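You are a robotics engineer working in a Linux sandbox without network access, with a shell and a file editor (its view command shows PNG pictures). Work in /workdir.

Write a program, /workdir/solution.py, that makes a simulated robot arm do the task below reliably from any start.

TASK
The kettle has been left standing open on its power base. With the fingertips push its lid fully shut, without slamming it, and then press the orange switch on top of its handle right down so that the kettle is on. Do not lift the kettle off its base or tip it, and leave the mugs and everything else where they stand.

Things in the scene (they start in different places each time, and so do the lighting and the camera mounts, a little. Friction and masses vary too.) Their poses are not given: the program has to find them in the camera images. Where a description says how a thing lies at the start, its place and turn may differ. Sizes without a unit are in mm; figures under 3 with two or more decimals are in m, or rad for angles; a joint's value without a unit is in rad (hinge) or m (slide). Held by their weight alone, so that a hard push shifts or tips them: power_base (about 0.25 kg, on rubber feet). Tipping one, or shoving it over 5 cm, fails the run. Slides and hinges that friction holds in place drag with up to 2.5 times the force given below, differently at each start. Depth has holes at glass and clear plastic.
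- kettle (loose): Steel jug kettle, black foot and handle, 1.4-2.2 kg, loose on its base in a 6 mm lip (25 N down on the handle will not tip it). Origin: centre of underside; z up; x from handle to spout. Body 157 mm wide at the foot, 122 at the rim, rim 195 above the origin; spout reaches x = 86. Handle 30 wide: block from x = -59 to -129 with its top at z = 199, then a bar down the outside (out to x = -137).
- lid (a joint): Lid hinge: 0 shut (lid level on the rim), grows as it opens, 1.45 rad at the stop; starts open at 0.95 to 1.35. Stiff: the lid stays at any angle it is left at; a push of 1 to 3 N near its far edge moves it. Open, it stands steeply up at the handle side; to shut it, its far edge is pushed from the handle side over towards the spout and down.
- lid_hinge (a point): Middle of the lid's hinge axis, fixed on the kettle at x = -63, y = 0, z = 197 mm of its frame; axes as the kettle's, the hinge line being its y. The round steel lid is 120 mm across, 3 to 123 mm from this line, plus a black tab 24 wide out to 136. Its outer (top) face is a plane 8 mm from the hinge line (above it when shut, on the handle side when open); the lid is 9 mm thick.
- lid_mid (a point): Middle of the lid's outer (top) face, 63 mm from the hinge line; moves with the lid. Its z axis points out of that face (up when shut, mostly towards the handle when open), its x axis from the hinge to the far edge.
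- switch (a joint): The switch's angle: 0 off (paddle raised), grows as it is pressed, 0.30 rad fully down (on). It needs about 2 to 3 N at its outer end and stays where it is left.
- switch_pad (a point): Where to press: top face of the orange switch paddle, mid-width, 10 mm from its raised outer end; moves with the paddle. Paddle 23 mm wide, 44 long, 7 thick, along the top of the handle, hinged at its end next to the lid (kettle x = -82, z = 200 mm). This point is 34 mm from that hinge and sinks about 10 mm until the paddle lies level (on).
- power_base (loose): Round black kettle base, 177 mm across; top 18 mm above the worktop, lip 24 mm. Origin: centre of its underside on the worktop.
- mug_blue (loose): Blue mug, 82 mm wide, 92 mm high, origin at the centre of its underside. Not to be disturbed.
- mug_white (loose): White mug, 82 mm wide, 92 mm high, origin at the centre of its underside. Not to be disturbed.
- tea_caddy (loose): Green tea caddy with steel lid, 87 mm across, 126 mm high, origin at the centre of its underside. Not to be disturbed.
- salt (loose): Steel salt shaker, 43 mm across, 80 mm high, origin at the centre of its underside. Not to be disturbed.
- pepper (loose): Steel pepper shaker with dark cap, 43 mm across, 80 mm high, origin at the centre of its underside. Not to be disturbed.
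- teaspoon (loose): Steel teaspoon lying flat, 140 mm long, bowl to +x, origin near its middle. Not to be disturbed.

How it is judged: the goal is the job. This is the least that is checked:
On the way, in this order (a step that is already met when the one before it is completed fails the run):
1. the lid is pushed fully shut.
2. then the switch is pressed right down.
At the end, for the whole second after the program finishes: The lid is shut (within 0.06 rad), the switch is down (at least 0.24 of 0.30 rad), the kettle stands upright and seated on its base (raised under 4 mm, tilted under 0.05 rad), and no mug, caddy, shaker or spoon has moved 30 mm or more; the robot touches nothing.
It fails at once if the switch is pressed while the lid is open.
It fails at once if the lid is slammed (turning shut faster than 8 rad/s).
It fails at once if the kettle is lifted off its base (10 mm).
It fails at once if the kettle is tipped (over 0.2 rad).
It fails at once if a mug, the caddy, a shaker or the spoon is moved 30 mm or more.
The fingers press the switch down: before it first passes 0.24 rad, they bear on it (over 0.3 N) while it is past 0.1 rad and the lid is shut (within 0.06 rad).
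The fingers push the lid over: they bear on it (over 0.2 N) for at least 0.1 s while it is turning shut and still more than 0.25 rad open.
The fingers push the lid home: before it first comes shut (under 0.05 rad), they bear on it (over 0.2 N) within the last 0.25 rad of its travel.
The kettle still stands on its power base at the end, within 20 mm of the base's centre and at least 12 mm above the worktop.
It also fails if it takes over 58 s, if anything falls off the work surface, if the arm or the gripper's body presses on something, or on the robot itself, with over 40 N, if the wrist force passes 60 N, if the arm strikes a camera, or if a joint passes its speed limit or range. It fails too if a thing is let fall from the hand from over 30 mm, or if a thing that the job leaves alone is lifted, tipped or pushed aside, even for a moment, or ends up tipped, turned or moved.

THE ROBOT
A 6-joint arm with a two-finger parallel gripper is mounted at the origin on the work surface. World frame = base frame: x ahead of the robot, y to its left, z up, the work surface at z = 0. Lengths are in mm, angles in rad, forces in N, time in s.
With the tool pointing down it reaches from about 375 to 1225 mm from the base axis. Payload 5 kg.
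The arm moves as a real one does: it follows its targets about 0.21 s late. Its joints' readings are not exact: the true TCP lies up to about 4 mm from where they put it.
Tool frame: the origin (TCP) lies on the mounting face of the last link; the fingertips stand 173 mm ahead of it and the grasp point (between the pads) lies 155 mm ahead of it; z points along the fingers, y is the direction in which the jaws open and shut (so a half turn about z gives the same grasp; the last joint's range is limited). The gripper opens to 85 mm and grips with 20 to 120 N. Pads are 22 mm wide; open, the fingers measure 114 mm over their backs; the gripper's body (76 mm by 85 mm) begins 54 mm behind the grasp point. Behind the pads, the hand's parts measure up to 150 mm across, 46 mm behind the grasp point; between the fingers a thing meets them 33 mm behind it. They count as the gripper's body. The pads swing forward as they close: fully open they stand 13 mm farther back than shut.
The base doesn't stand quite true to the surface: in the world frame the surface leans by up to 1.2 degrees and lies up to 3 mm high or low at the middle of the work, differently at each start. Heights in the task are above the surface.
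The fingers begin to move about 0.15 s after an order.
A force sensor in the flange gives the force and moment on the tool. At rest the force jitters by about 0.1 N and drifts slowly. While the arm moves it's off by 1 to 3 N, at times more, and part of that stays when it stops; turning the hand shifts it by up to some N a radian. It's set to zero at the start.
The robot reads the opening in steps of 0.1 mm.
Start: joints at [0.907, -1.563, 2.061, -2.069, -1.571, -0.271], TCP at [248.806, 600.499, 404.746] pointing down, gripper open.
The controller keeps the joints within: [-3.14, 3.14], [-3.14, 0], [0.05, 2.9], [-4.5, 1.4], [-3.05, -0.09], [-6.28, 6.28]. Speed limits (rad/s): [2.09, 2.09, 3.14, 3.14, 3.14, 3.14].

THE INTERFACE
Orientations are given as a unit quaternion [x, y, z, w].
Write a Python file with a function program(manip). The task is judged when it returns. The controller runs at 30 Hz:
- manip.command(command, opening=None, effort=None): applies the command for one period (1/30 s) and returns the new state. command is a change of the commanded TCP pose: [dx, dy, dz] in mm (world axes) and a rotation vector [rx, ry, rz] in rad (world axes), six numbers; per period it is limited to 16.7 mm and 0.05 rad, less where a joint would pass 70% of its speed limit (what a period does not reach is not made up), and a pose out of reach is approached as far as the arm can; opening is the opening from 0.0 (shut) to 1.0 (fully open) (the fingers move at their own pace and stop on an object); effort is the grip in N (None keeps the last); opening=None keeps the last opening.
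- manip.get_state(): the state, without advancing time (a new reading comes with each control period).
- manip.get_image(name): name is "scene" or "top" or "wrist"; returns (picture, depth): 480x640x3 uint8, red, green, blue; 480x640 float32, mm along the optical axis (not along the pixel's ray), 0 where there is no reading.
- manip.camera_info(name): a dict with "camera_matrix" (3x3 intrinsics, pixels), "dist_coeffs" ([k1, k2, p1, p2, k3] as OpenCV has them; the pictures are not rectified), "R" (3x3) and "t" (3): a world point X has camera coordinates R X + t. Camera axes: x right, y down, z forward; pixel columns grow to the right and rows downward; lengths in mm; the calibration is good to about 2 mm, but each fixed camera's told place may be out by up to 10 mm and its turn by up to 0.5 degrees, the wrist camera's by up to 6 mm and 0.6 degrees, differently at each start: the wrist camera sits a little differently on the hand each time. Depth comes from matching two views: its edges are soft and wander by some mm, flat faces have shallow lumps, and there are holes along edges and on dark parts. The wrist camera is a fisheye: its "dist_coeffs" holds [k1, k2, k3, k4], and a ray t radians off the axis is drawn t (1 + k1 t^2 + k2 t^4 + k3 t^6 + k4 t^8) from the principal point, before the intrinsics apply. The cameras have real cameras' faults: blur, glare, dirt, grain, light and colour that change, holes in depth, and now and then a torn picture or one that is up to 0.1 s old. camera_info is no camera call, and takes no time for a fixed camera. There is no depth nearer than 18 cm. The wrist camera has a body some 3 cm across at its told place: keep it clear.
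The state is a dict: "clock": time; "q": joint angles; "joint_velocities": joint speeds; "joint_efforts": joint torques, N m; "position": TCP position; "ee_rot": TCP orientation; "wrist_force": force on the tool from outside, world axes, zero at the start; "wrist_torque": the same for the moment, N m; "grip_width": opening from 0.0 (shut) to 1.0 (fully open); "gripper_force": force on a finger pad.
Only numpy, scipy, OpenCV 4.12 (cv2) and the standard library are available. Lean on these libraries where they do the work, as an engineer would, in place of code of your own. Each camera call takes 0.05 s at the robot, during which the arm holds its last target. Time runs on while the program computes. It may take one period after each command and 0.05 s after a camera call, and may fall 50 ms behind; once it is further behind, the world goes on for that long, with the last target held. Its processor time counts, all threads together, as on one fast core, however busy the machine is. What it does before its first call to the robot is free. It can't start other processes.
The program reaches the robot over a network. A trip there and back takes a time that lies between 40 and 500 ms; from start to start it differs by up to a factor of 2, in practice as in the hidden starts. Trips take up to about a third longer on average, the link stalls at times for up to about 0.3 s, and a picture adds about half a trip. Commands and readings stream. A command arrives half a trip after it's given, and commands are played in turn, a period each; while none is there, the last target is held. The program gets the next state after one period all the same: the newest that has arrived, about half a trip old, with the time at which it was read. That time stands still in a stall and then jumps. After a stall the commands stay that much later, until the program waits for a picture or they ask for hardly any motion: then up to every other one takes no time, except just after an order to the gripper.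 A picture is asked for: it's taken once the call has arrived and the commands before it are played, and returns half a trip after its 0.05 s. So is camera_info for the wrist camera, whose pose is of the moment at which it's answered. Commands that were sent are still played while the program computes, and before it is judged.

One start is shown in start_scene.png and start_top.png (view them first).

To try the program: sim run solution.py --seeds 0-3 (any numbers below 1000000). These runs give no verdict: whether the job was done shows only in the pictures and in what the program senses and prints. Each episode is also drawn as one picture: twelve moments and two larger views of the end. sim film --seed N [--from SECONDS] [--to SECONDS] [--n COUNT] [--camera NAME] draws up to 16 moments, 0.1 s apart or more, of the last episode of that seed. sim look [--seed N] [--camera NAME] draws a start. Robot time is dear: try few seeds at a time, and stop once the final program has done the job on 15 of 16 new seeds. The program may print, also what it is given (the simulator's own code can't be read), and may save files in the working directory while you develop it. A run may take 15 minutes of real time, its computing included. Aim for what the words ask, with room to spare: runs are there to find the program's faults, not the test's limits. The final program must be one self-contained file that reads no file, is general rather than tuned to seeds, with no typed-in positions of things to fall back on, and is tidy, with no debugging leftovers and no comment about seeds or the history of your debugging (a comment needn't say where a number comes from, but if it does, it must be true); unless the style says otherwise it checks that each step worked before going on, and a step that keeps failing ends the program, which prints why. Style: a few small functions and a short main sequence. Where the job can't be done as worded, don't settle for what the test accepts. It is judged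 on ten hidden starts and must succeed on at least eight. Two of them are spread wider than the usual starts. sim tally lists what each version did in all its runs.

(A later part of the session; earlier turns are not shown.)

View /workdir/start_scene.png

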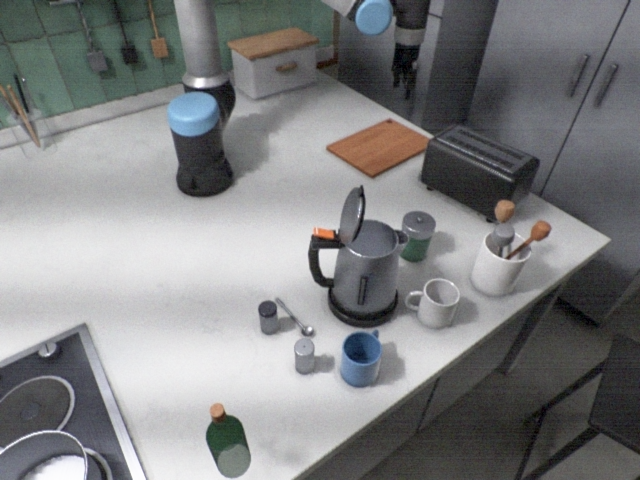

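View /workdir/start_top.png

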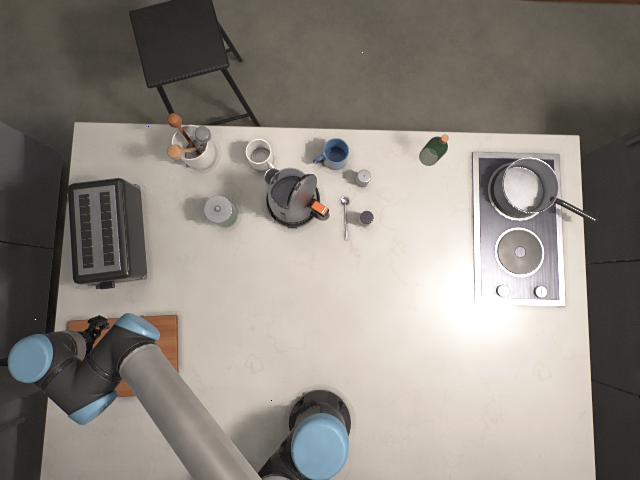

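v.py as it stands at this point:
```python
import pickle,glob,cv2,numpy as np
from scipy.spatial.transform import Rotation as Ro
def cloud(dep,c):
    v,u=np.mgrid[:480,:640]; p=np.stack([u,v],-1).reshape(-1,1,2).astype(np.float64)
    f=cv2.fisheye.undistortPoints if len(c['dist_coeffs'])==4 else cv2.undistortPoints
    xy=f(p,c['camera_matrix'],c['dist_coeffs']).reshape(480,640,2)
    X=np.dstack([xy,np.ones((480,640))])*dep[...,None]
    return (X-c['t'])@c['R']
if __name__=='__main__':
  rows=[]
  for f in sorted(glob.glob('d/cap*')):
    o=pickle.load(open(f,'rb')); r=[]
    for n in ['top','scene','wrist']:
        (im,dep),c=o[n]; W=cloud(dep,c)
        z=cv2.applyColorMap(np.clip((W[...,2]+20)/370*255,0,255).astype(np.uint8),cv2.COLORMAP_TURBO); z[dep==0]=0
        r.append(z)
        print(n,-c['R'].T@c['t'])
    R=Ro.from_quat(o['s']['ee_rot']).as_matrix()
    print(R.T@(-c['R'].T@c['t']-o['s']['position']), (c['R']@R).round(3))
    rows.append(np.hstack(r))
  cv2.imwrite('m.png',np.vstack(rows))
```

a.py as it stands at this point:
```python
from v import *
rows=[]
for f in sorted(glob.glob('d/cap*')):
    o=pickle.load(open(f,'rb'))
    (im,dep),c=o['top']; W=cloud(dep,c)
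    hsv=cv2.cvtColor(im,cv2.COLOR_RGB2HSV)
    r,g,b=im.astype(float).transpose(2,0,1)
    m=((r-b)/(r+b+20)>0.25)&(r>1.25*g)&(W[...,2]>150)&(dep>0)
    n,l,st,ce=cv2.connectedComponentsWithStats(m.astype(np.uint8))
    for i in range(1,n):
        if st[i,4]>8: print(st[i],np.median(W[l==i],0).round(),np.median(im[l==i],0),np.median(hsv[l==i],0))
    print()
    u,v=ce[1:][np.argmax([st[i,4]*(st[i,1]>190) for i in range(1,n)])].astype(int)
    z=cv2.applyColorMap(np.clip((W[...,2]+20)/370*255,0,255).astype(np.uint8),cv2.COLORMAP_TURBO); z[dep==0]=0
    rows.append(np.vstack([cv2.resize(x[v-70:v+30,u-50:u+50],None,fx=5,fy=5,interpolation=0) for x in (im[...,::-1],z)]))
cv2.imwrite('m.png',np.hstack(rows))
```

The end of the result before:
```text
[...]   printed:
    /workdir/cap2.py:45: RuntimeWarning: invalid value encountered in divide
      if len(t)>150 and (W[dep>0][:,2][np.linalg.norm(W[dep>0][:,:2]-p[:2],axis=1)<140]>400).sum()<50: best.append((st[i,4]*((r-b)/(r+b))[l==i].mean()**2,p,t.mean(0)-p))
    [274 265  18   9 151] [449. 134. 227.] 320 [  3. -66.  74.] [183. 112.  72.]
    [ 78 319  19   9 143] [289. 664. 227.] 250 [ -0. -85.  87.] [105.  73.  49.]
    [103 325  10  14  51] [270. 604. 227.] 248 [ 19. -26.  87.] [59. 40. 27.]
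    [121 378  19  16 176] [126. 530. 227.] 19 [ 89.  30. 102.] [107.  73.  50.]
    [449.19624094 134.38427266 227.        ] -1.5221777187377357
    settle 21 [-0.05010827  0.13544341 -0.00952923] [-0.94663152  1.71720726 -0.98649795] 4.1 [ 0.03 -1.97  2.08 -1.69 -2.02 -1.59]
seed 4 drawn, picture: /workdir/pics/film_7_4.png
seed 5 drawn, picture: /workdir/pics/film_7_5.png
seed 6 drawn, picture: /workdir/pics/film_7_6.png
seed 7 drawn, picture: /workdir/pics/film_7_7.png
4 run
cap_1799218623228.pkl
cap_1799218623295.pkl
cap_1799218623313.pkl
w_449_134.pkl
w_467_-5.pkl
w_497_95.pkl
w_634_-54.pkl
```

```bash
cd /workdir; cat > a.py <<'E'
from v import *
rows=[]
for f in sorted(glob.glob('d/w_*')):
    o=pickle.load(open(f,'rb'))
    (im,dep),c=o['wrist'][0]; W=cloud(dep,c)
    z=cv2.applyColorMap(np.clip((W[...,2]-180)/180*255,0,255).astype(np.uint8),cv2.COLORMAP_TURBO); z[dep==0]=0
    p,yaw=o['coarse']; P=Ro.from_euler('z',-yaw).apply(W[dep>0]-[p[0],p[1],0]); C=im[dep>0][:,::-1]
    s=np.full((480,480,3),255,np.uint8)
    for q,cc in zip(P[abs(P[:,1])<12],C[abs(P[:,1])<12]): cv2.circle(s,(int(q[0]*2.5+120),int(480-(q[2]-170)*2.5)),1,cc.tolist(),-1)
    rows.append(np.vstack([cv2.resize(x[60:360,170:470],(480,480)) for x in (im[...,::-1],z)]+[s]))
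cv2.imwrite('m.png',np.hstack(rows))
E
python3 a.py
```

View /workdir/m.png

View /workdir/pics/film_7_6.png

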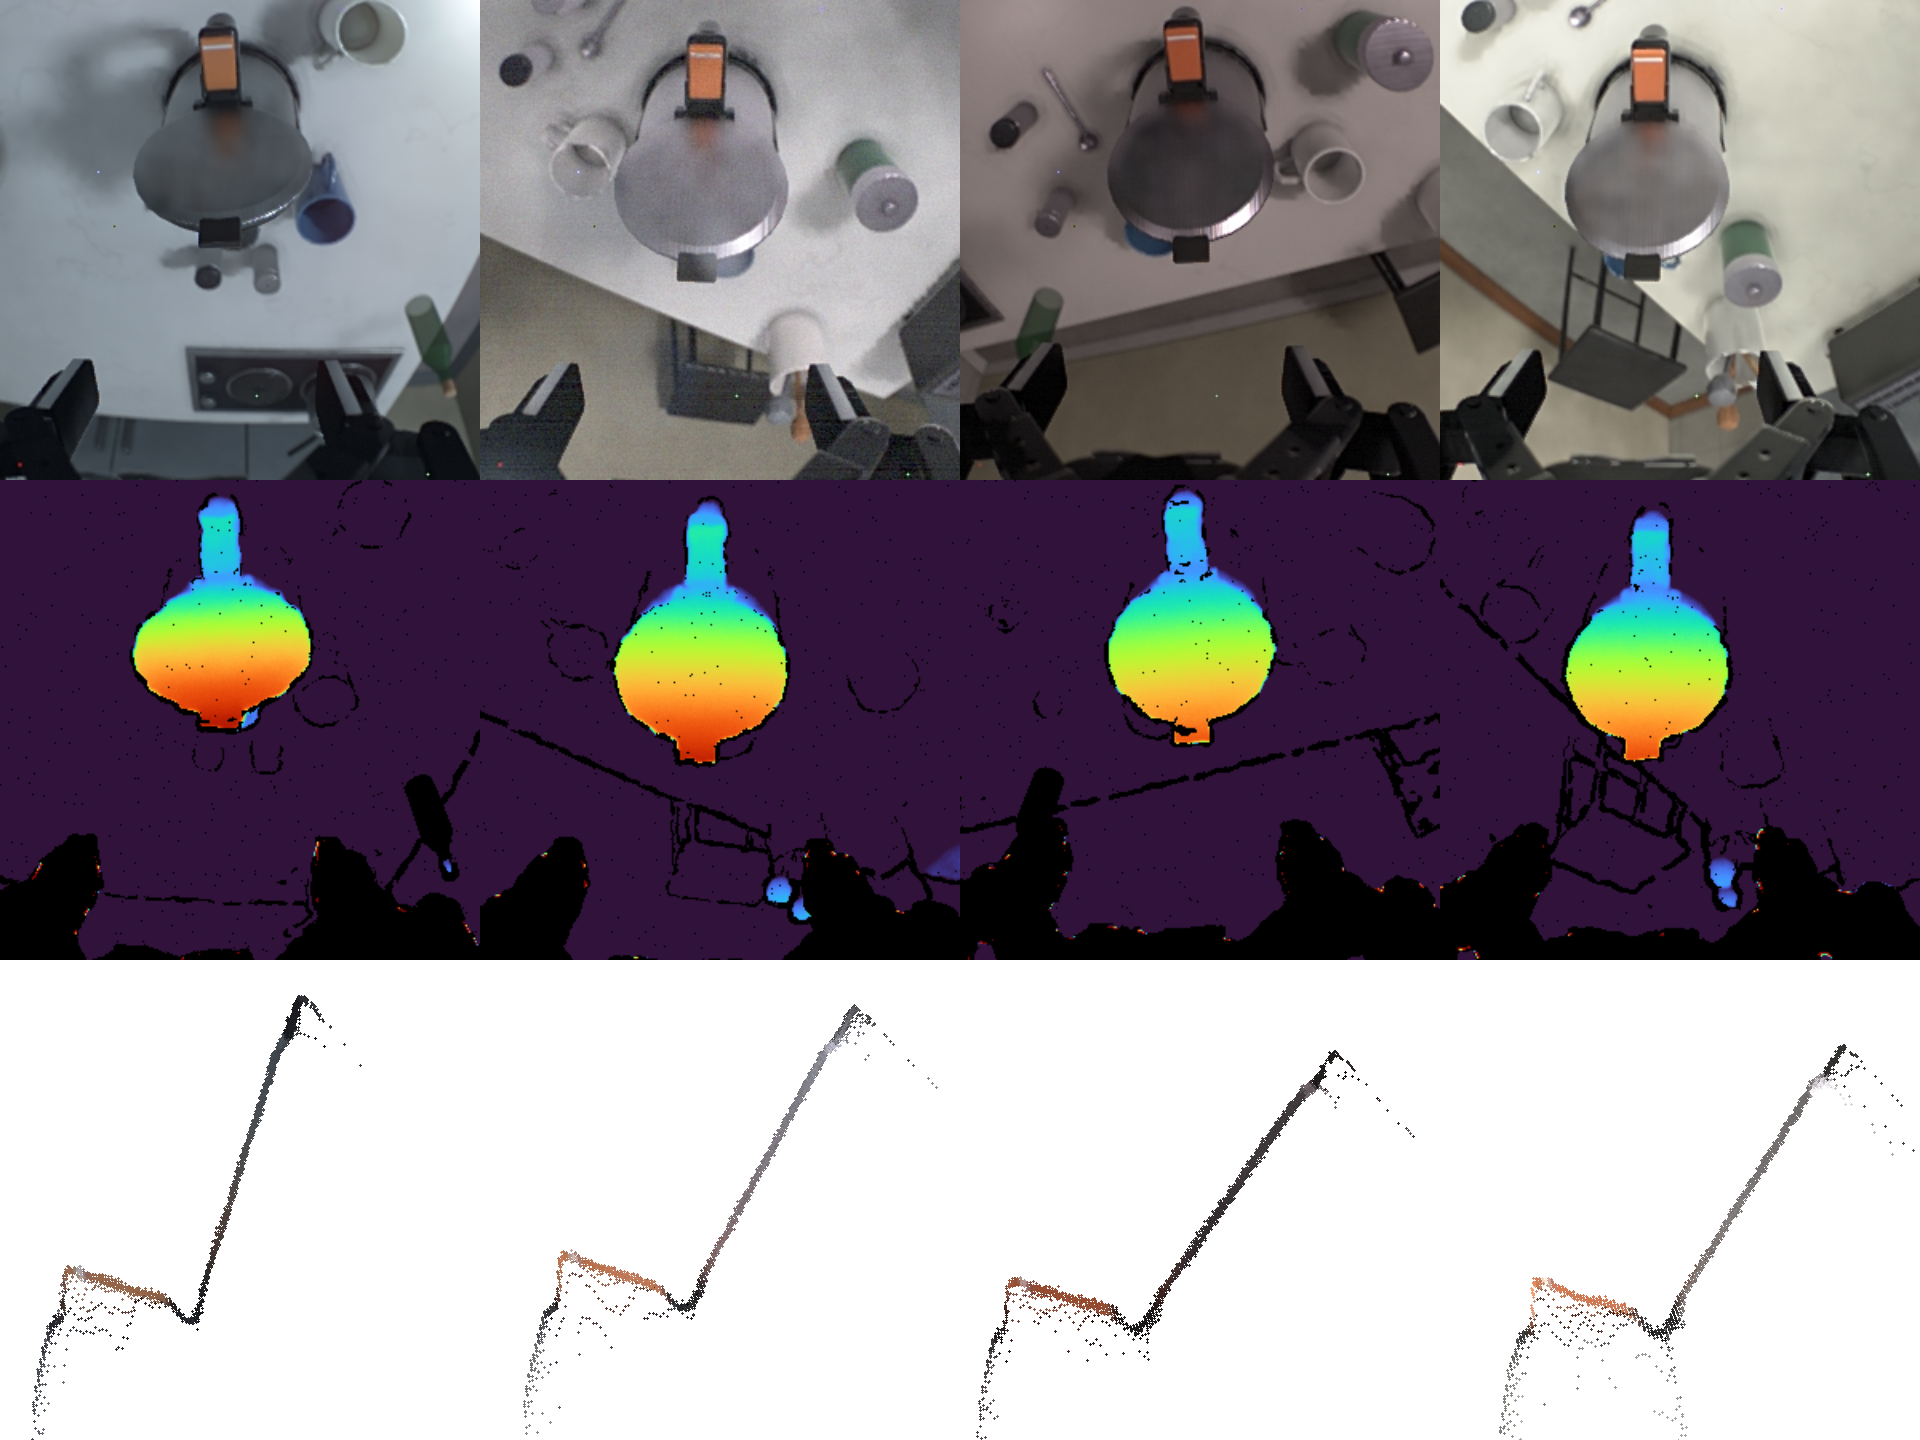

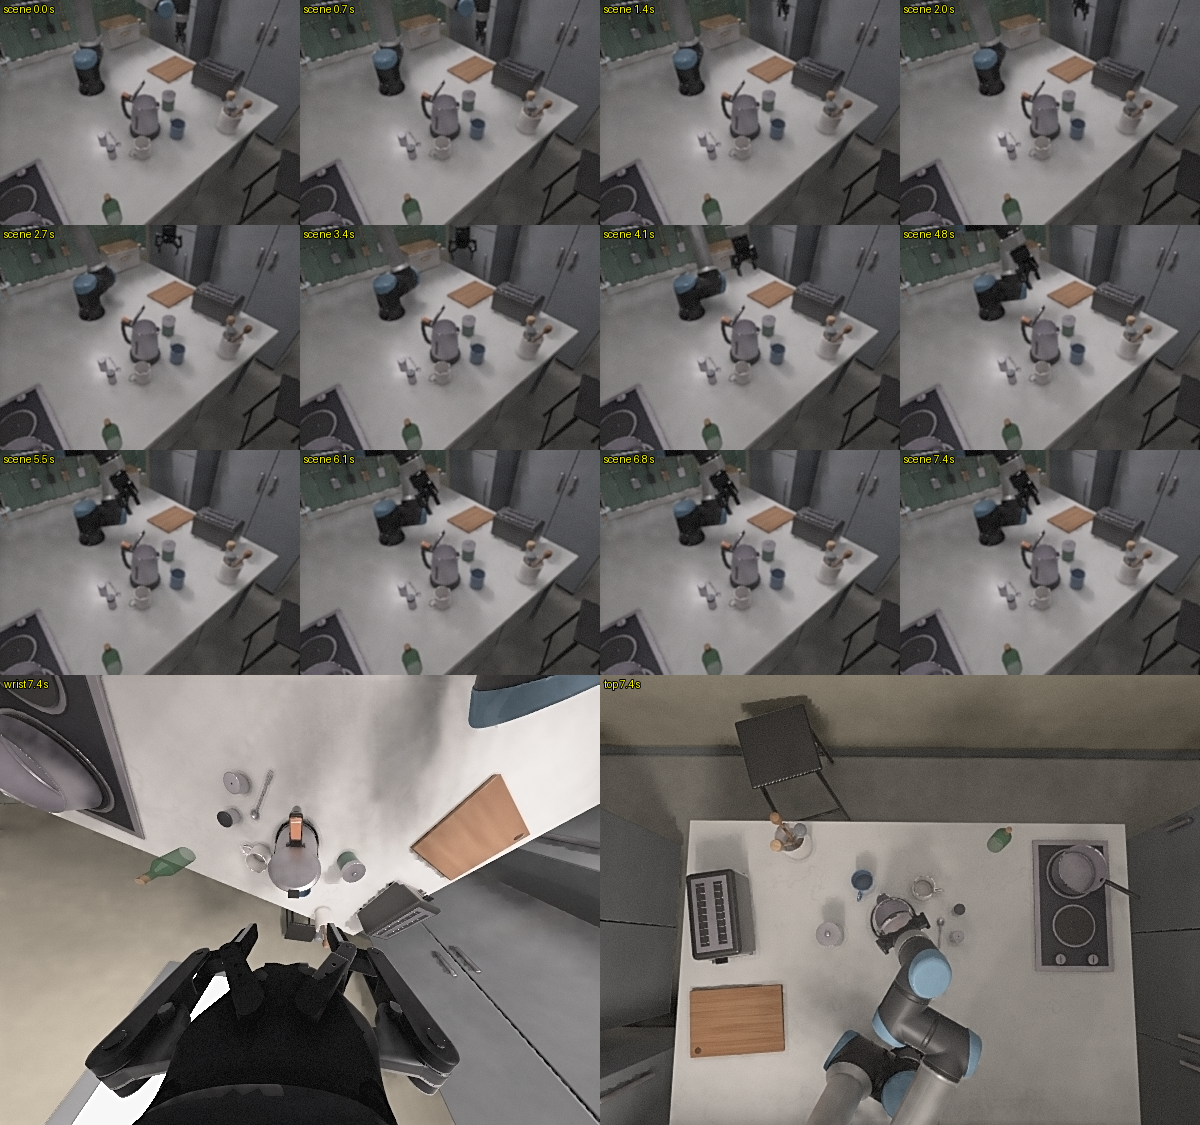

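```bash
cd /workdir; cat > solution.py <<'E'
"""Push the kettle's lid shut with the fingertips, then press its switch down.

Lengths are in mm. The kettle's `hinge` is the middle of its lid's hinge line and
its `yaw` is the heading from the handle to the spout.
"""
import cv2
import numpy as np
from scipy.spatial.transform import Rotation

RATE = 30
UP = np.array([0.0, 0.0, 1.0])
FINGER_LENGTH = 173.0
PAD_HALF_WIDTH = 11.0

LID_FACE = 8.0            # the lid's outer face, from its hinge line
PUSH_RADIUS = 95.0        # where the fingertips bear on the lid, from its hinge line
PADDLE_HEIGHT = 228.0     # middle of the raised paddle, above the worktop
PADDLE_X, PADDLE_Z = -39.0, 13.0   # the same point, from the lid's hinge
PAD_X = -51.0             # where to press the paddle, from the lid's hinge

LID_SHUT = 0.04           # largest lid angle that is taken for shut
SWITCH_ON = 0.10          # largest paddle slope that is taken for level
PRESS_FORCE = 13.0        # more than the drag of the lid or of the switch
TRIES = 3


class Failure(Exception):
    """A step did not work."""


def orientation(yaw, tilt):
    """Fingers down and leaning by `tilt` towards `yaw`, with the camera behind them."""
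    return Rotation.from_euler("ZY", [yaw, np.pi - tilt])


def offset(yaw, ahead, up):
    return np.array([ahead * np.cos(yaw), ahead * np.sin(yaw), up])


class Hand:
    """Moves the fingertips; `pose` is their commanded [x, y, z, yaw, tilt]."""

    def __init__(self, manip):
        self.manip = manip
        self.state = manip.get_state()
        ahead = Rotation.from_quat(self.state["ee_rot"]).apply([-1, 0, 0])
        self.pose = np.r_[self.tip(), np.arctan2(ahead[1], ahead[0]), 0.0]

    def tip(self):
        """Measured place of the fingertips."""
        rotation = Rotation.from_quat(self.state["ee_rot"])
        return self.state["position"] + rotation.apply(FINGER_LENGTH * UP)

    def step(self, pose, opening=None):
        old, new = orientation(*self.pose[3:]), orientation(*pose[3:])
        shift = pose[:3] - self.pose[:3] - FINGER_LENGTH * (new.apply(UP) - old.apply(UP))
        self.state = self.manip.command(np.r_[shift, (new * old.inv()).as_rotvec()], opening)
        self.pose = pose

    def move(self, tip, yaw, tilt, speed=250.0):
        start, change = self.pose, np.r_[tip, yaw, tilt] - self.pose
        seconds = max(np.linalg.norm(change[:3]) / speed, np.linalg.norm(change[3:]) / 0.8, 0.4)
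        for share in ease(seconds):
            self.step(start + share * change)

    def settle(self):
        """Wait until the arm rests at its target; return the wrist force there."""
        forces = []
        for _ in range(3 * RATE):
            self.step(self.pose)
            if np.linalg.norm(self.tip() - self.pose[:3]) < 1.0:
                forces.append(self.state["wrist_force"])
            if len(forces) == 8:
                return np.mean(forces[-4:], axis=0)
        raise Failure("the arm does not reach its target")


def ease(seconds):
    """Shares of a motion, one per period, with a soft start and stop."""
    return 0.5 - 0.5 * np.cos(np.linspace(0, np.pi, int(seconds * RATE) + 1)[1:])


def capture(manip, name):
    """Picture, camera place, world ray of each pixel, world point of each pixel (or NaN)."""
    picture, depth = manip.get_image(name)
    info = manip.camera_info(name)
    pixels = np.mgrid[:depth.shape[0], :depth.shape[1]][::-1].reshape(2, -1).T
    undistort = cv2.fisheye.undistortPoints if name == "wrist" else cv2.undistortPoints
    flat = undistort(np.ascontiguousarray(pixels[:, None], np.float32),
                     info["camera_matrix"], info["dist_coeffs"])
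    rays = np.dstack([flat.reshape(*depth.shape, 2), np.ones_like(depth)]) @ info["R"]
    eye = -info["R"].T @ info["t"]
    return picture, eye, rays, eye + rays * np.where(depth > 0, depth, np.nan)[..., None]


def orange_patches(picture, allowed, gap):
    """Masks of the orange patches, the most vivid first; gaps of `gap` pixels are bridged."""
    red, green, blue = cv2.GaussianBlur(picture, (3, 3), 0).astype(float).transpose(2, 0, 1)
    orange = (red - np.maximum(green, blue)) / (red + 20)
    mask = ((orange > 0.18) & (green > 0.9 * blue) & allowed).astype(np.uint8)
    mask = cv2.morphologyEx(mask, cv2.MORPH_CLOSE, np.ones((gap, gap)))
    _, labels, stats, _ = cv2.connectedComponentsWithStats(mask)
    patches = [labels == i for i in np.flatnonzero(stats[:, cv2.CC_STAT_AREA] >= 40) if i]
    return sorted(patches, key=lambda patch: -np.percentile(orange[patch], 75))


def fit_plane(points, least):
    """Centre and upward normal of the plane through most of the points."""
    points = kept = points[np.isfinite(points[:, 0])]
    for _ in range(6):
        if len(kept) < least:
            raise Failure("too few depth readings on the kettle")
        centre = kept.mean(axis=0)
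        normal = np.linalg.svd(kept - centre, full_matrices=False)[2][2]
        error = np.abs((points - centre) @ normal)
        kept = points[error < max(3 * np.median(error), 0.5)]
    return centre, normal * np.sign(normal[2])


def find_kettle(manip):
    """Rough hinge and yaw from above: an orange patch with the open lid standing next to it."""
    picture, eye, rays, points = capture(manip, "top")
    tall = points[points[..., 2] > PADDLE_HEIGHT + 30]
    for patch in orange_patches(picture, True, 3):
        ray = rays[patch].mean(axis=0)
        paddle = eye + ray * (PADDLE_HEIGHT - eye[2]) / ray[2]
        lid = tall[np.linalg.norm(tall[:, :2] - paddle[:2], axis=1) < 150] - paddle
        if patch.sum() > 400 or len(lid) < 100 or np.percentile(lid[:, 2], 95) > 140:
            continue
        x, y, _ = lid.mean(axis=0)
        if 40 < np.hypot(x, y) < 110:
            # The wrap keeps the turn from the start within the last joint's range.
            yaw = (np.arctan2(y, x) + 3.9) % (2 * np.pi) - 3.9
            return paddle - offset(yaw, PADDLE_X, PADDLE_Z), yaw
    raise Failure("the top camera shows no open kettle")


def measure(manip, hinge, yaw):
    """Hinge, yaw, lid angle and paddle slope, from the wrist camera behind the handle."""
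    picture, eye, rays, points = capture(manip, "wrist")
    expected = hinge + offset(yaw, PADDLE_X, PADDLE_Z) - eye
    miss = np.linalg.norm(np.cross(rays, expected), axis=2) / np.linalg.norm(rays, axis=2)
    patches = [p for p in orange_patches(picture, miss < 55, 5) if p.sum() > 200]
    if not patches:
        raise Failure("the wrist camera shows no switch")
    inner = cv2.erode(patches[0].astype(np.uint8), np.ones((7, 7))) > 0
    centre, normal = fit_plane(points[inner], 40)
    ray = rays[patches[0]].mean(axis=0)
    paddle = eye + ray * ((centre - eye) @ normal) / (ray @ normal)
    slope = np.arctan2(normal @ offset(yaw, 1, 0), normal[2])

    local = (points - paddle + offset(yaw, PADDLE_X, PADDLE_Z)) @ Rotation.from_euler("z", yaw).as_matrix()
    x, y, z = local.transpose(2, 0, 1)
    radius = np.hypot(x, z)
    centre, normal = fit_plane(points[(radius > 30) & (radius < 100) & (abs(y) < 35) & (x > -20) & (z > -10)], 200)
    if normal[2] < np.cos(0.6):
        yaw += np.arctan2(np.cross(normal, offset(yaw, 1, 0))[2], -normal @ offset(yaw, 1, 0))
    lid = np.arctan2(-normal @ offset(yaw, 1, 0), normal[2])
    hinge = paddle - offset(yaw, PADDLE_X, PADDLE_Z)
    print("measure", hinge.round(1), round(yaw, 3), "lid", round(lid, 3), "slope", round(slope, 3), "face", round((centre - hinge) @ normal, 1), patches[0].sum())
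    if abs((centre - hinge) @ normal - LID_FACE) > 12:
        raise Failure("the lid and the switch do not fit the kettle's shape")
    return hinge, yaw, lid, slope


def retry(look, *arguments):
    """Repeat a look, since a picture may be spoilt."""
    for _ in range(TRIES):
        try:
            return look(*arguments)
        except Failure as failure:
            last = failure
    raise last


def inspect(hand, hinge, yaw):
    hand.move(hinge + offset(yaw, 35, 205), yaw, 0.4)
    hand.settle()
    return retry(measure, hand.manip, hinge, yaw)


def press(hand, travel, rest_force):
    """Creep down until something firm stops the fingertips, lift them, and return the stop's height."""
    for _ in range(int(travel / 2.5 * RATE)):
        hand.step(hand.pose - np.r_[2.5 / RATE * UP, 0, 0])
        if (hand.state["wrist_force"] - rest_force)[2] > PRESS_FORCE:
            break
    height = hand.tip()[2]
    hand.move(hand.pose[:3] + 30 * UP, *hand.pose[3:], speed=60)
    return height


def lid_pose(hinge, yaw, angle):
    """Hand pose with the fingertips' leading edge on the lid's face at this lid angle."""
    tilt = 0.2 * angle
    edge = offset(yaw, PUSH_RADIUS * np.cos(angle) - LID_FACE * np.sin(angle),
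                  PUSH_RADIUS * np.sin(angle) + LID_FACE * np.cos(angle))
    return np.r_[hinge + edge - PAD_HALF_WIDTH * offset(yaw, np.cos(tilt), np.sin(tilt)), yaw, tilt]


def shut_lid(hand, hinge, yaw, angle):
    first, last = angle + 0.25, 0.14
    start = lid_pose(hinge, yaw, first)
    hand.move(np.r_[start[:2], hinge[2] + 170], *start[3:])
    hand.move(start[:3], *start[3:], speed=100)
    hand.settle()
    for share in ease((first - last) / 0.35):
        hand.step(lid_pose(hinge, yaw, first + share * (last - first)))
    hand.move(hand.pose[:3] + 3 * UP, yaw, 0.0)
    return press(hand, 30, hand.settle())


def press_switch(hand, hinge, yaw, lid_height):
    pad = np.r_[(hinge + offset(yaw, PAD_X, 0))[:2], lid_height]
    hand.move(pad + 50 * UP, yaw, 0.0)
    hand.move(pad + 16 * UP, yaw, 0.0, speed=50)
    return press(hand, 25, hand.settle())


def program(manip):
    hand = Hand(manip)
    try:
        hinge, yaw = retry(find_kettle, manip)
        hand.step(hand.pose, opening=0.0)
        hand.move(np.r_[hand.pose[:2], hinge[2] + 205], *hand.pose[3:])
        hinge, yaw, lid, slope = inspect(hand, hinge, yaw)
        h = shut_lid(hand, hinge, yaw, lid)
        print("lid touch", h - hinge[2])
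        _, _, lid, slope = inspect(hand, hinge, yaw)
        if lid < LID_SHUT:
            print("switch touch", press_switch(hand, hinge, yaw, h) - h)
            inspect(hand, hinge, yaw)
    except Failure as failure:
        print("Stopped:", failure)
E
cat > wrap.txt <<'E'

_program=program
class _M:
    def __init__(s,m): s.m=m; s.log=[]; s.ims=[]; s.z=0
    def command(s,c,opening=None,effort=None):
        st=s.m.command(c,opening,effort); s.log.append((np.array(c),st)); return st
    def get_state(s): return s.m.get_state()
    def get_image(s,n): s.im=s.m.get_image(n); return s.im
    def camera_info(s,n):
        c=s.m.camera_info(n); s.ims.append((n,s.im,c)); return c
def program(manip):
    import pickle
    m=_M(manip)
    try: _program(m)
    finally:
        f='d/r_%d.pkl'%(m.ims[0][2]['t'][1]*1000); print(f)
        pickle.dump((m.log,m.ims),open(f,'wb'))
E
cat solution.py wrap.txt > dbg.py
cat > off.py <<'E'
import pickle,glob,numpy as np,solution as S
class M:
    def __init__(s,x): s.x=x
    def get_image(s,n): return s.x[0]
    def camera_info(s,n): return s.x[1]
if __name__=='__main__':
  for f in sorted(glob.glob('d/cap_*')+glob.glob('d/w_*')):
    o=pickle.load(open(f,'rb')); h,y=S.find_kettle(M(o['top'])); print(f,h.round(1),round(y,3))
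    if 'w_' in f:
        for w in o['wrist']: S.measure(M(w),h,y)
E
python3 off.py
```

```text
d/cap_1799218623228.pkl [569.2  23.2 215. ] -2.985
d/cap_1799218623295.pkl [562.4 155.2 215. ] 0.962
d/cap_1799218623313.pkl [585.6  54.5 215. ] -0.898
d/w_449_134.pkl [450.9  93.7 215. ] -1.518
measure [451.8  99.1 219.9] -1.465 lid 1.266 slope 0.3 face 5.4 730
measure [451.8  99.2 220. ] -1.465 lid 1.268 slope 0.286 face 5.2 731
d/w_467_-5.pkl [498.   14.5 215. ] 0.577
measure [499.9  18.5 225.6] 0.541 lid 1.074 slope 0.331 face 3.8 793
measure [500.2  18.7 225.6] 0.538 lid 1.075 slope 0.317 face 4.0 789
d/w_497_95.pkl [527.5  83.7 215. ] -0.306
measure [526.9  90.9 215.4] -0.251 lid 0.963 slope 0.279 face 4.8 867
measure [526.9  90.8 215.3] -0.254 lid 0.962 slope 0.295 face 4.8 864
d/w_634_-54.pkl [655.9 -23.3 215. ] 0.93
measure [668.4 -23.2 215.2] 0.92 lid 1.016 slope 0.324 face 3.5 761
measure [668.5 -23.3 215.3] 0.919 lid 1.014 slope 0.335 face 3.6 763
```

```bash
cd /workdir; python3 - <<'E'
s=open('solution.py').read()
a=s.index('def orange_patches'); b=s.index('def fit_plane')
s=s[:a]+'''def orange_patches(picture, allowed, size):
    """Yield masks of orange patches at least `size` pixels across, the most vivid first."""
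    grey = np.median(picture[140:340, 220:420], axis=(0, 1)) + 1.0   # mostly worktop
    red, green, blue = (cv2.GaussianBlur(picture, (3, 3), 0) / grey).transpose(2, 0, 1)
    orange = allowed * (red - np.maximum(green, blue)) / (red + 0.5)
    for _ in range(8):
        _, peak, _, (column, row) = cv2.minMaxLoc(cv2.blur(orange, (size, size)))
        if peak < 0.08:
            return
        mask = (orange > 0.55 * peak).astype(np.uint8)
        mask = cv2.morphologyEx(mask, cv2.MORPH_CLOSE, np.ones((size, size)))
        mask[row, column] = 1
        labels = cv2.connectedComponents(mask)[1]
        patch = labels == labels[row, column]
        yield patch
        orange[cv2.dilate(patch.astype(np.uint8), np.ones((size, size))) > 0] = 0


'''+s[b:]
s=s.replace('orange_patches(picture, True, 3)','orange_patches(picture, True, 5)')
s=s.replace('''    patches = [p for p in orange_patches(picture, miss < 55, 5) if p.sum() > 200]
    if not patches:
''','''    patch = next(orange_patches(picture, miss < 55, 7), None)
    if patch is None or not 400 < patch.sum() < 1400:
''').replace('patches[0]','patch')
open('solution.py','w').write(s)
E
python3 off.py
for s in $(seq 10 33); do sim look --seed $s --camera top >/dev/null; done
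cat > b.py <<'E'
import cv2,glob,numpy as np,solution as S
T=[]
for f in sorted(glob.glob('pics/look_*')):
    if f.endswith('_9.png'): continue
    im=cv2.imread(f); ps=list(S.orange_patches(im[...,::-1].copy(),True,5))
    for k,p in enumerate(ps):
        cs,_=cv2.findContours(p.astype(np.uint8),0,1); cv2.drawContours(im,cs,-1,(0,255,0) if k==0 else (255,0,0),1)
    print(f,[int(p.sum()) for p in ps])
    T.append(im[100:340,150:390])
cv2.imwrite('m.png',np.vstack([np.hstack(T[i:i+8]) for i in range(0,32,8)]))
E
python3 b.py
```

View /workdir/m.png

```text
d/cap_1799218623228.pkl [525.4  23.5 215. ] -0.094
d/cap_1799218623295.pkl [562.6 155.8 215. ] 0.957
d/cap_1799218623313.pkl [570.7  76.9 215. ] -0.95
d/w_449_134.pkl [450.9  93.8 215. ] -1.52
measure [451.9  99.3 220. ] -1.465 lid 1.266 slope 0.3 face 5.2 741
measure [451.9  99.4 220. ] -1.465 lid 1.268 slope 0.285 face 5.0 742
d/w_467_-5.pkl [497.9  14.4 215. ] 0.578
measure [500.4  18.6 225.4] 0.541 lid 1.074 slope 0.333 face 4.3 752
measure [500.4  18.5 225.6] 0.538 lid 1.075 slope 0.319 face 4.2 752
d/w_497_95.pkl [527.2  83.8 215. ] -0.307
measure [526.9  90.9 215.5] -0.251 lid 0.963 slope 0.277 face 4.7 758
measure [527.   90.8 215.4] -0.254 lid 0.962 slope 0.303 face 4.9 760
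d/w_634_-54.pkl [656.3 -23.5 215. ] 0.939
measure [668.6 -22.8 214.9] 0.92 lid 1.016 slope 0.33 face 4.0 714
measure [668.6 -22.8 215.2] 0.919 lid 1.014 slope 0.337 face 4.0 717
pics/look_1.png [133, 345, 1463, 216, 109, 55, 194, 519]
pics/look_10.png [134, 2190, 354, 51, 58, 93, 57]
pics/look_11.png [146, 238, 788, 164]
pics/look_12.png [148, 387, 737, 170, 262, 376, 52]
pics/look_13.png [132, 1587, 121, 344, 54, 51, 143]
pics/look_14.png [121, 938, 214, 324, 278, 112, 49, 1154]
pics/look_15.png [141, 237, 944, 170, 216, 222, 42, 401]
pics/look_16.png [131, 251, 909, 278, 129, 341, 51, 95]
pics/look_17.png [137, 216, 58, 109, 306, 182, 85, 1545]
pics/look_18.png [139, 238, 174, 207, 49, 947, 298, 96]
pics/look_19.png [144, 382, 1124, 246, 257, 143, 53, 95]
pics/look_2.png [137, 899, 167, 238, 183, 287, 53, 245]
pics/look_20.png [140, 239, 691, 135, 48, 428, 284, 78]
pics/look_21.png [154, 248, 2251, 55, 104, 39, 216, 54]
pics/look_22.png [151, 222, 115, 1091, 284, 366, 59, 92]
pics/look_23.png [566, 655, 814, 372, 263, 146, 304, 371]
pics/look_24.png [157, 230, 247, 161, 986, 296, 57, 136]
pics/look_25.png [133, 226, 1368, 307, 88, 185, 32]
pics/look_26.png [136, 233, 390, 1527, 57, 1253, 3620, 54]
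pics/look_27.png [136, 270, 757, 228, 3512, 196, 1263, 236]
pics/look_28.png [144, 223, 241, 1016, 128, 240, 103, 208]
pics/look_29.png [147, 1576, 310, 76, 141, 56, 110, 308]
pics/look_3.png [207, 845, 188, 59, 156, 187, 235, 749]
pics/look_30.png [151, 225, 973, 174, 267, 220, 50, 110]
pics/look_31.png [136, 631, 401, 214, 139, 57, 134]
pics/look_32.png [150, 230, 132, 987, 227, 54, 331, 88]
pics/look_33.png [148, 224, 2332, 36, 59, 119, 252]
pics/look_4.png [131, 426, 885, 276, 293, 154, 55, 112]
pics/look_5.png [142, 215, 56, 155, 850, 69, 215]
pics/look_6.png [138, 2436, 284, 31, 220, 50, 76]
pics/look_7.png [141, 453, 1046, 206, 173, 57, 138, 103]
pics/look_8.png [161, 3081, 1593, 419, 1173, 382, 66, 55]
```

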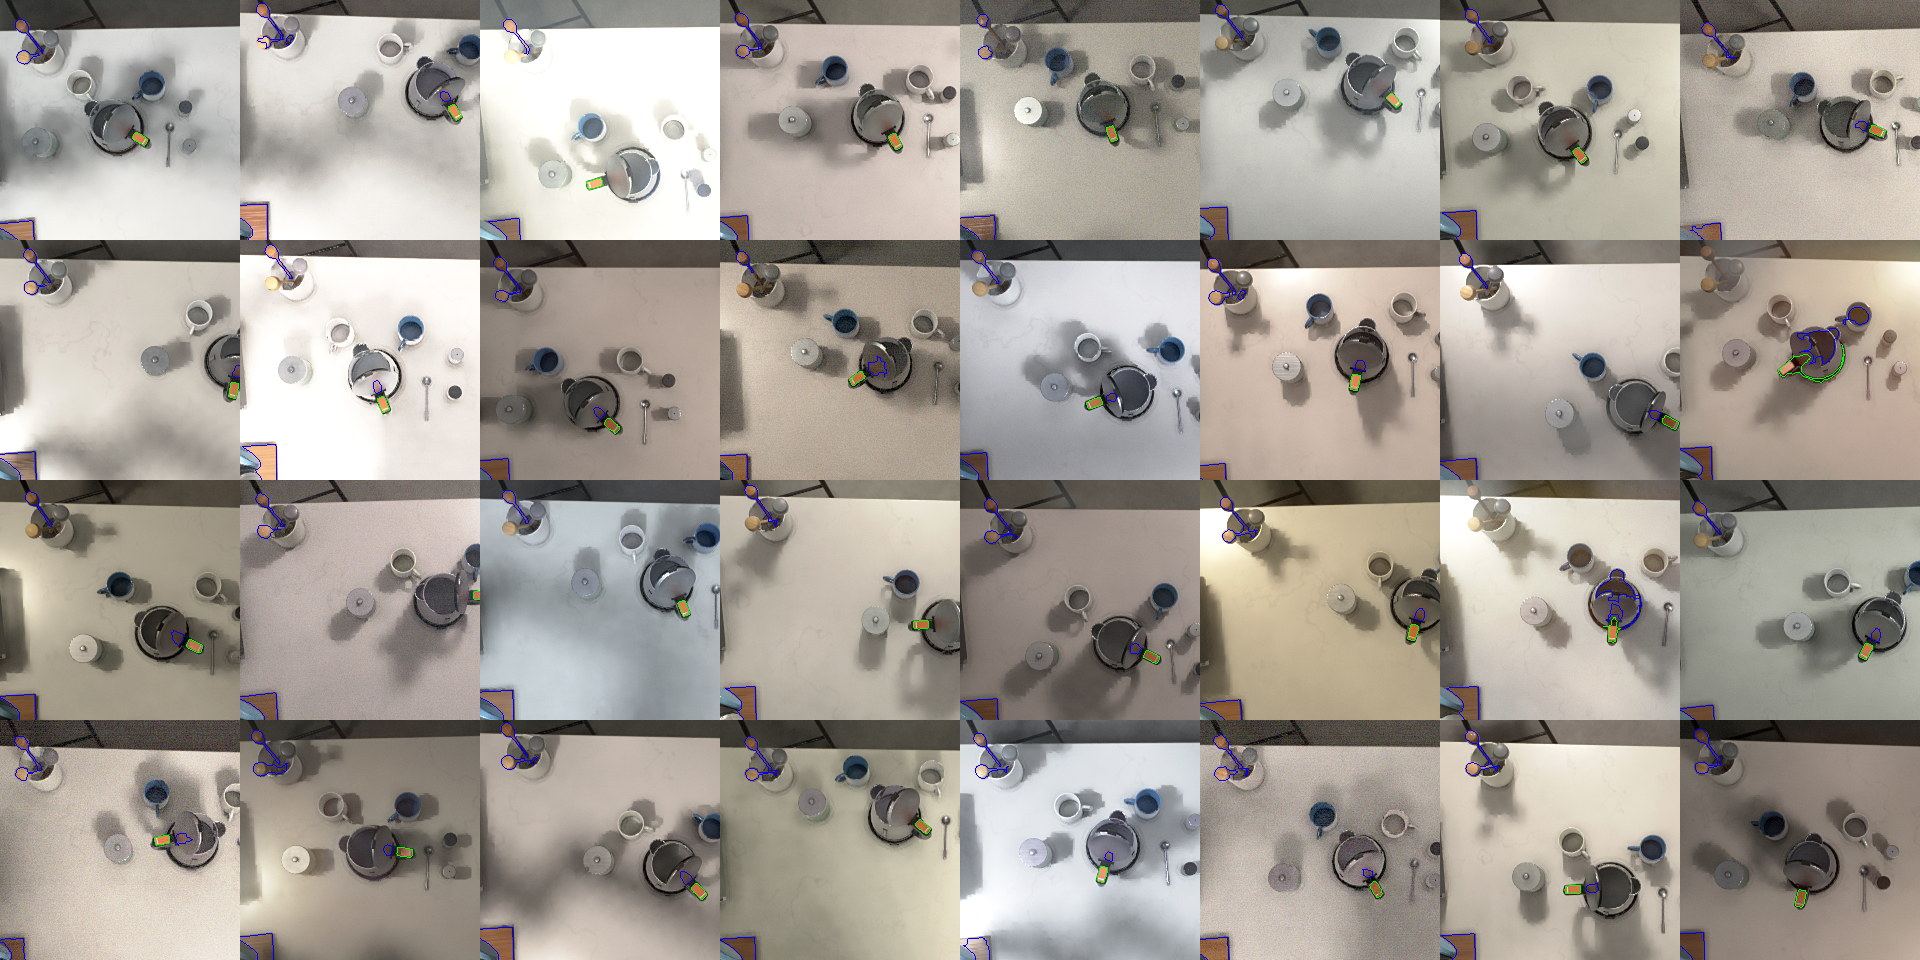

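```bash
cd /workdir; python3 - <<'E'
s=open('solution.py').read()
s=s.replace('''    orange = allowed * (red - np.maximum(green, blue)) / (red + 0.5)
''','''    orange = red - (green + blue) / 2
    orange = allowed * (orange - cv2.blur(orange, (15 * size, 15 * size)))   # less any glare
''')
open('solution.py','w').write(s)
E
python3 off.py; python3 b.py
```

View /workdir/m.png

```text
d/cap_1799218623228.pkl [517.2  24.2 215. ] -0.094
d/cap_1799218623295.pkl [562.6 155.6 215. ] 0.961
d/cap_1799218623313.pkl [571.1  76.7 215. ] -0.956
d/w_449_134.pkl [451.2  93.7 215. ] -1.531
measure [452.   99.1 220. ] -1.465 lid 1.266 slope 0.303 face 5.4 636
measure [452.   99.2 220. ] -1.465 lid 1.268 slope 0.291 face 5.2 638
d/w_467_-5.pkl [498.2  14.3 215. ] 0.583
measure [500.5  18.6 225.4] 0.541 lid 1.074 slope 0.339 face 4.4 654
measure [500.4  18.4 225.6] 0.538 lid 1.075 slope 0.334 face 4.1 652
d/w_497_95.pkl [527.7  83.9 215. ] -0.313
measure [526.7  91.  215.6] -0.251 lid 0.963 slope 0.282 face 4.5 645
measure [526.7  90.8 215.5] -0.254 lid 0.962 slope 0.307 face 4.6 643
d/w_634_-54.pkl [656.2 -23.7 215. ] 0.941
measure [668.6 -23.  215.1] 0.92 lid 1.016 slope 0.343 face 3.8 616
measure [668.6 -23.  215.2] 0.919 lid 1.014 slope 0.349 face 3.8 620
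pics/look_1.png [111, 106, 54, 330, 143, 938, 297, 145]
pics/look_10.png [115, 50, 1566, 355, 153, 54, 189, 86]
pics/look_11.png [126, 242, 52, 769, 170, 201, 196, 119]
pics/look_12.png [117, 49, 152, 728, 283, 244, 166, 229]
pics/look_13.png [112, 134, 52, 332, 107, 1372, 55, 63]
pics/look_14.png [107, 42, 900, 274, 118, 263, 157, 108]
pics/look_15.png [116, 43, 177, 205, 916, 168, 144, 158]
pics/look_16.png [111, 123, 155, 850, 45, 269, 259, 251]
pics/look_17.png [121, 58, 142, 89, 125, 300, 1461, 948]
pics/look_18.png [121, 176, 185, 194, 160, 896, 49, 91]
pics/look_19.png [119, 149, 1091, 137, 185, 50, 229, 240]
pics/look_2.png [115, 109, 155, 214, 230, 184, 855, 52]
pics/look_20.png [116, 45, 403, 138, 674, 1716, 372, 268]
pics/look_21.png [121, 112, 55, 417, 1607, 244, 42, 490]
pics/look_22.png [104, 129, 54, 107, 168, 264, 1005, 261]
pics/look_23.png [140, 664, 60, 149, 262, 350, 236, 164]
pics/look_24.png [126, 105, 227, 154, 196, 901, 144, 54]
pics/look_25.png [109, 151, 35, 176, 289, 1300, 91, 72]
pics/look_26.png [113, 151, 52, 348, 189, 59, 1369, 1057]
pics/look_27.png [114, 110, 51, 736, 221, 258, 188, 182]
pics/look_28.png [118, 158, 127, 238, 229, 990, 41, 146]
pics/look_29.png [120, 105, 158, 52, 74, 292, 1407, 389]
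pics/look_3.png [124, 56, 183, 186, 847, 218, 184, 84]
pics/look_30.png [120, 155, 47, 168, 942, 188, 204, 239]
pics/look_31.png [111, 50, 177, 208, 210, 634, 235, 514]
pics/look_32.png [115, 116, 136, 236, 595, 57, 207, 149]
pics/look_33.png [123, 1620, 166, 352, 37, 58, 170, 1225]
pics/look_4.png [113, 53, 364, 238, 867, 264, 112, 149]
pics/look_5.png [121, 56, 118, 139, 150, 766, 246, 1061]
pics/look_6.png [116, 340, 1793, 158, 163, 32, 49, 2078]
pics/look_7.png [131, 188, 102, 57, 157, 204, 1021, 502]
pics/look_8.png [130, 1445, 52, 412, 69, 351, 3181, 1002]
```

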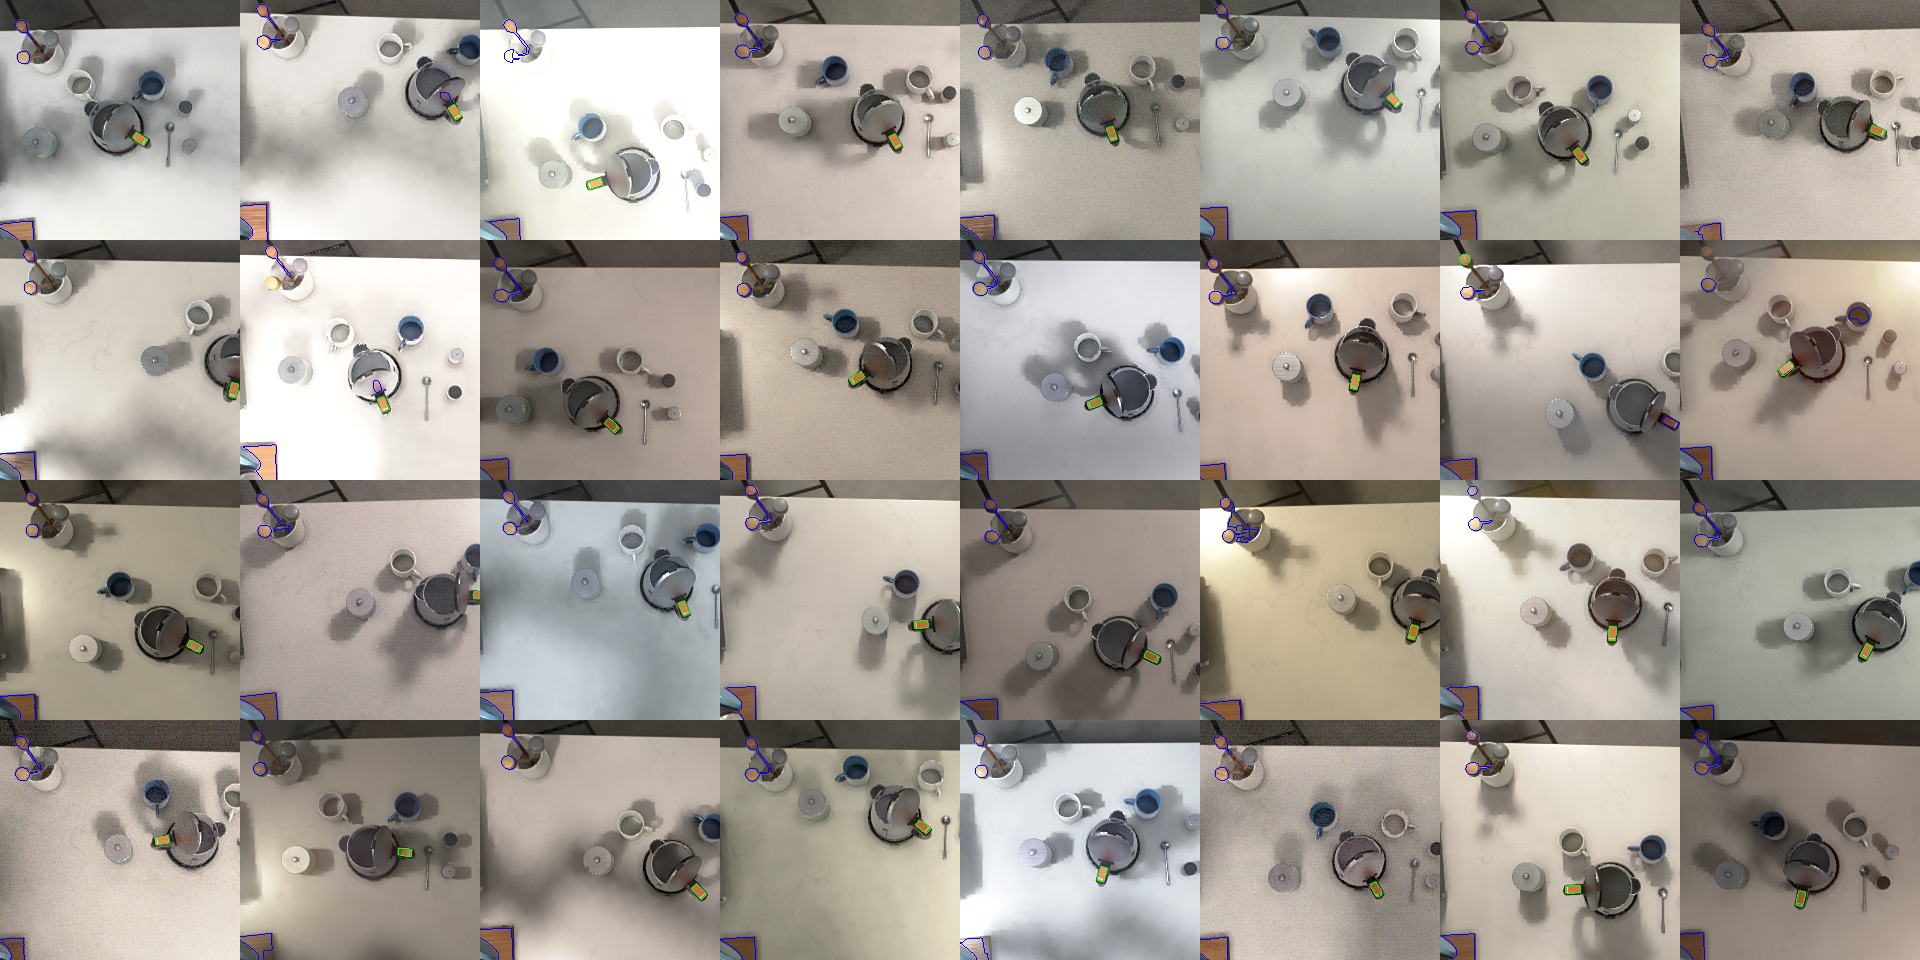

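```bash
cd /workdir; cat solution.py wrap.txt > dbg.py; sim run dbg.py --seeds 22-23
cat > pl.py <<'E'
import pickle,sys,numpy as np,cv2
from scipy.spatial.transform import Rotation as Ro
T=[]
for f in sys.argv[1:]:
    log,ims=pickle.load(open(f,'rb'))
    t=np.array([s['clock'] for c,s in log]); F=np.array([s['wrist_force'] for c,s in log])
    z=np.array([(s['position']+Ro.from_quat(s['ee_rot']).apply([0,0,173]))[2] for c,s in log])
    im=np.full((400,1800,3),255,np.uint8)
    for k in range(-10,41,10): cv2.line(im,(0,300-k*7),(1800,300-k*7),(200,200,200))
    for k in range(0,60,5): cv2.line(im,(k*40,0),(k*40,400),(200,200,200))
    for y,c in ((F[:,0],(0,0,255)),(F[:,1],(0,160,0)),(F[:,2],(255,0,0)),((z-220)/2,(0,0,0))):
        cv2.polylines(im,[np.c_[t*40,300-y*7].astype(np.int32)],False,c)
    T.append(im)
cv2.imwrite('m.png',np.vstack(T))
E
python3 pl.py d/r_*
```

View /workdir/m.png

```text
seed 22: ran (9.36 s, 0.07 s of it while the program computed)
  peaks (forces smoothed over 0.04 s; joint_speed as a share of its limit): {'wrist_N': 1.86, 'joint_speed': 0.69}
  printed:
    Stopped: the arm does not reach its target
    d/r_618631.pkl
seed 23: ran (35.39 s, 0.3 s of it while the program computed)
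  peaks (forces smoothed over 0.04 s; joint_speed as a share of its limit): {'wrist_N': 20.03, 'joint_speed': 0.4}
  printed:
    measure [574.1 182.2 223.3] -0.887 lid 1.055 slope 0.304 face 4.7 774
    lid touch 0.7347116640683851
    measure [574.5 182.3 223.4] -0.887 lid 0.009 slope 0.27 face 5.3 664
    switch touch 0.4844229391670467
    measure [573.9 183.2 216.4] -0.887 lid 0.016 slope -0.036 face 11.8 671
    d/r_604689.pkl
seed 22 drawn, picture: /workdir/pics/film_9_22.png
seed 23 drawn, picture: /workdir/pics/film_9_23.png
2 run
```

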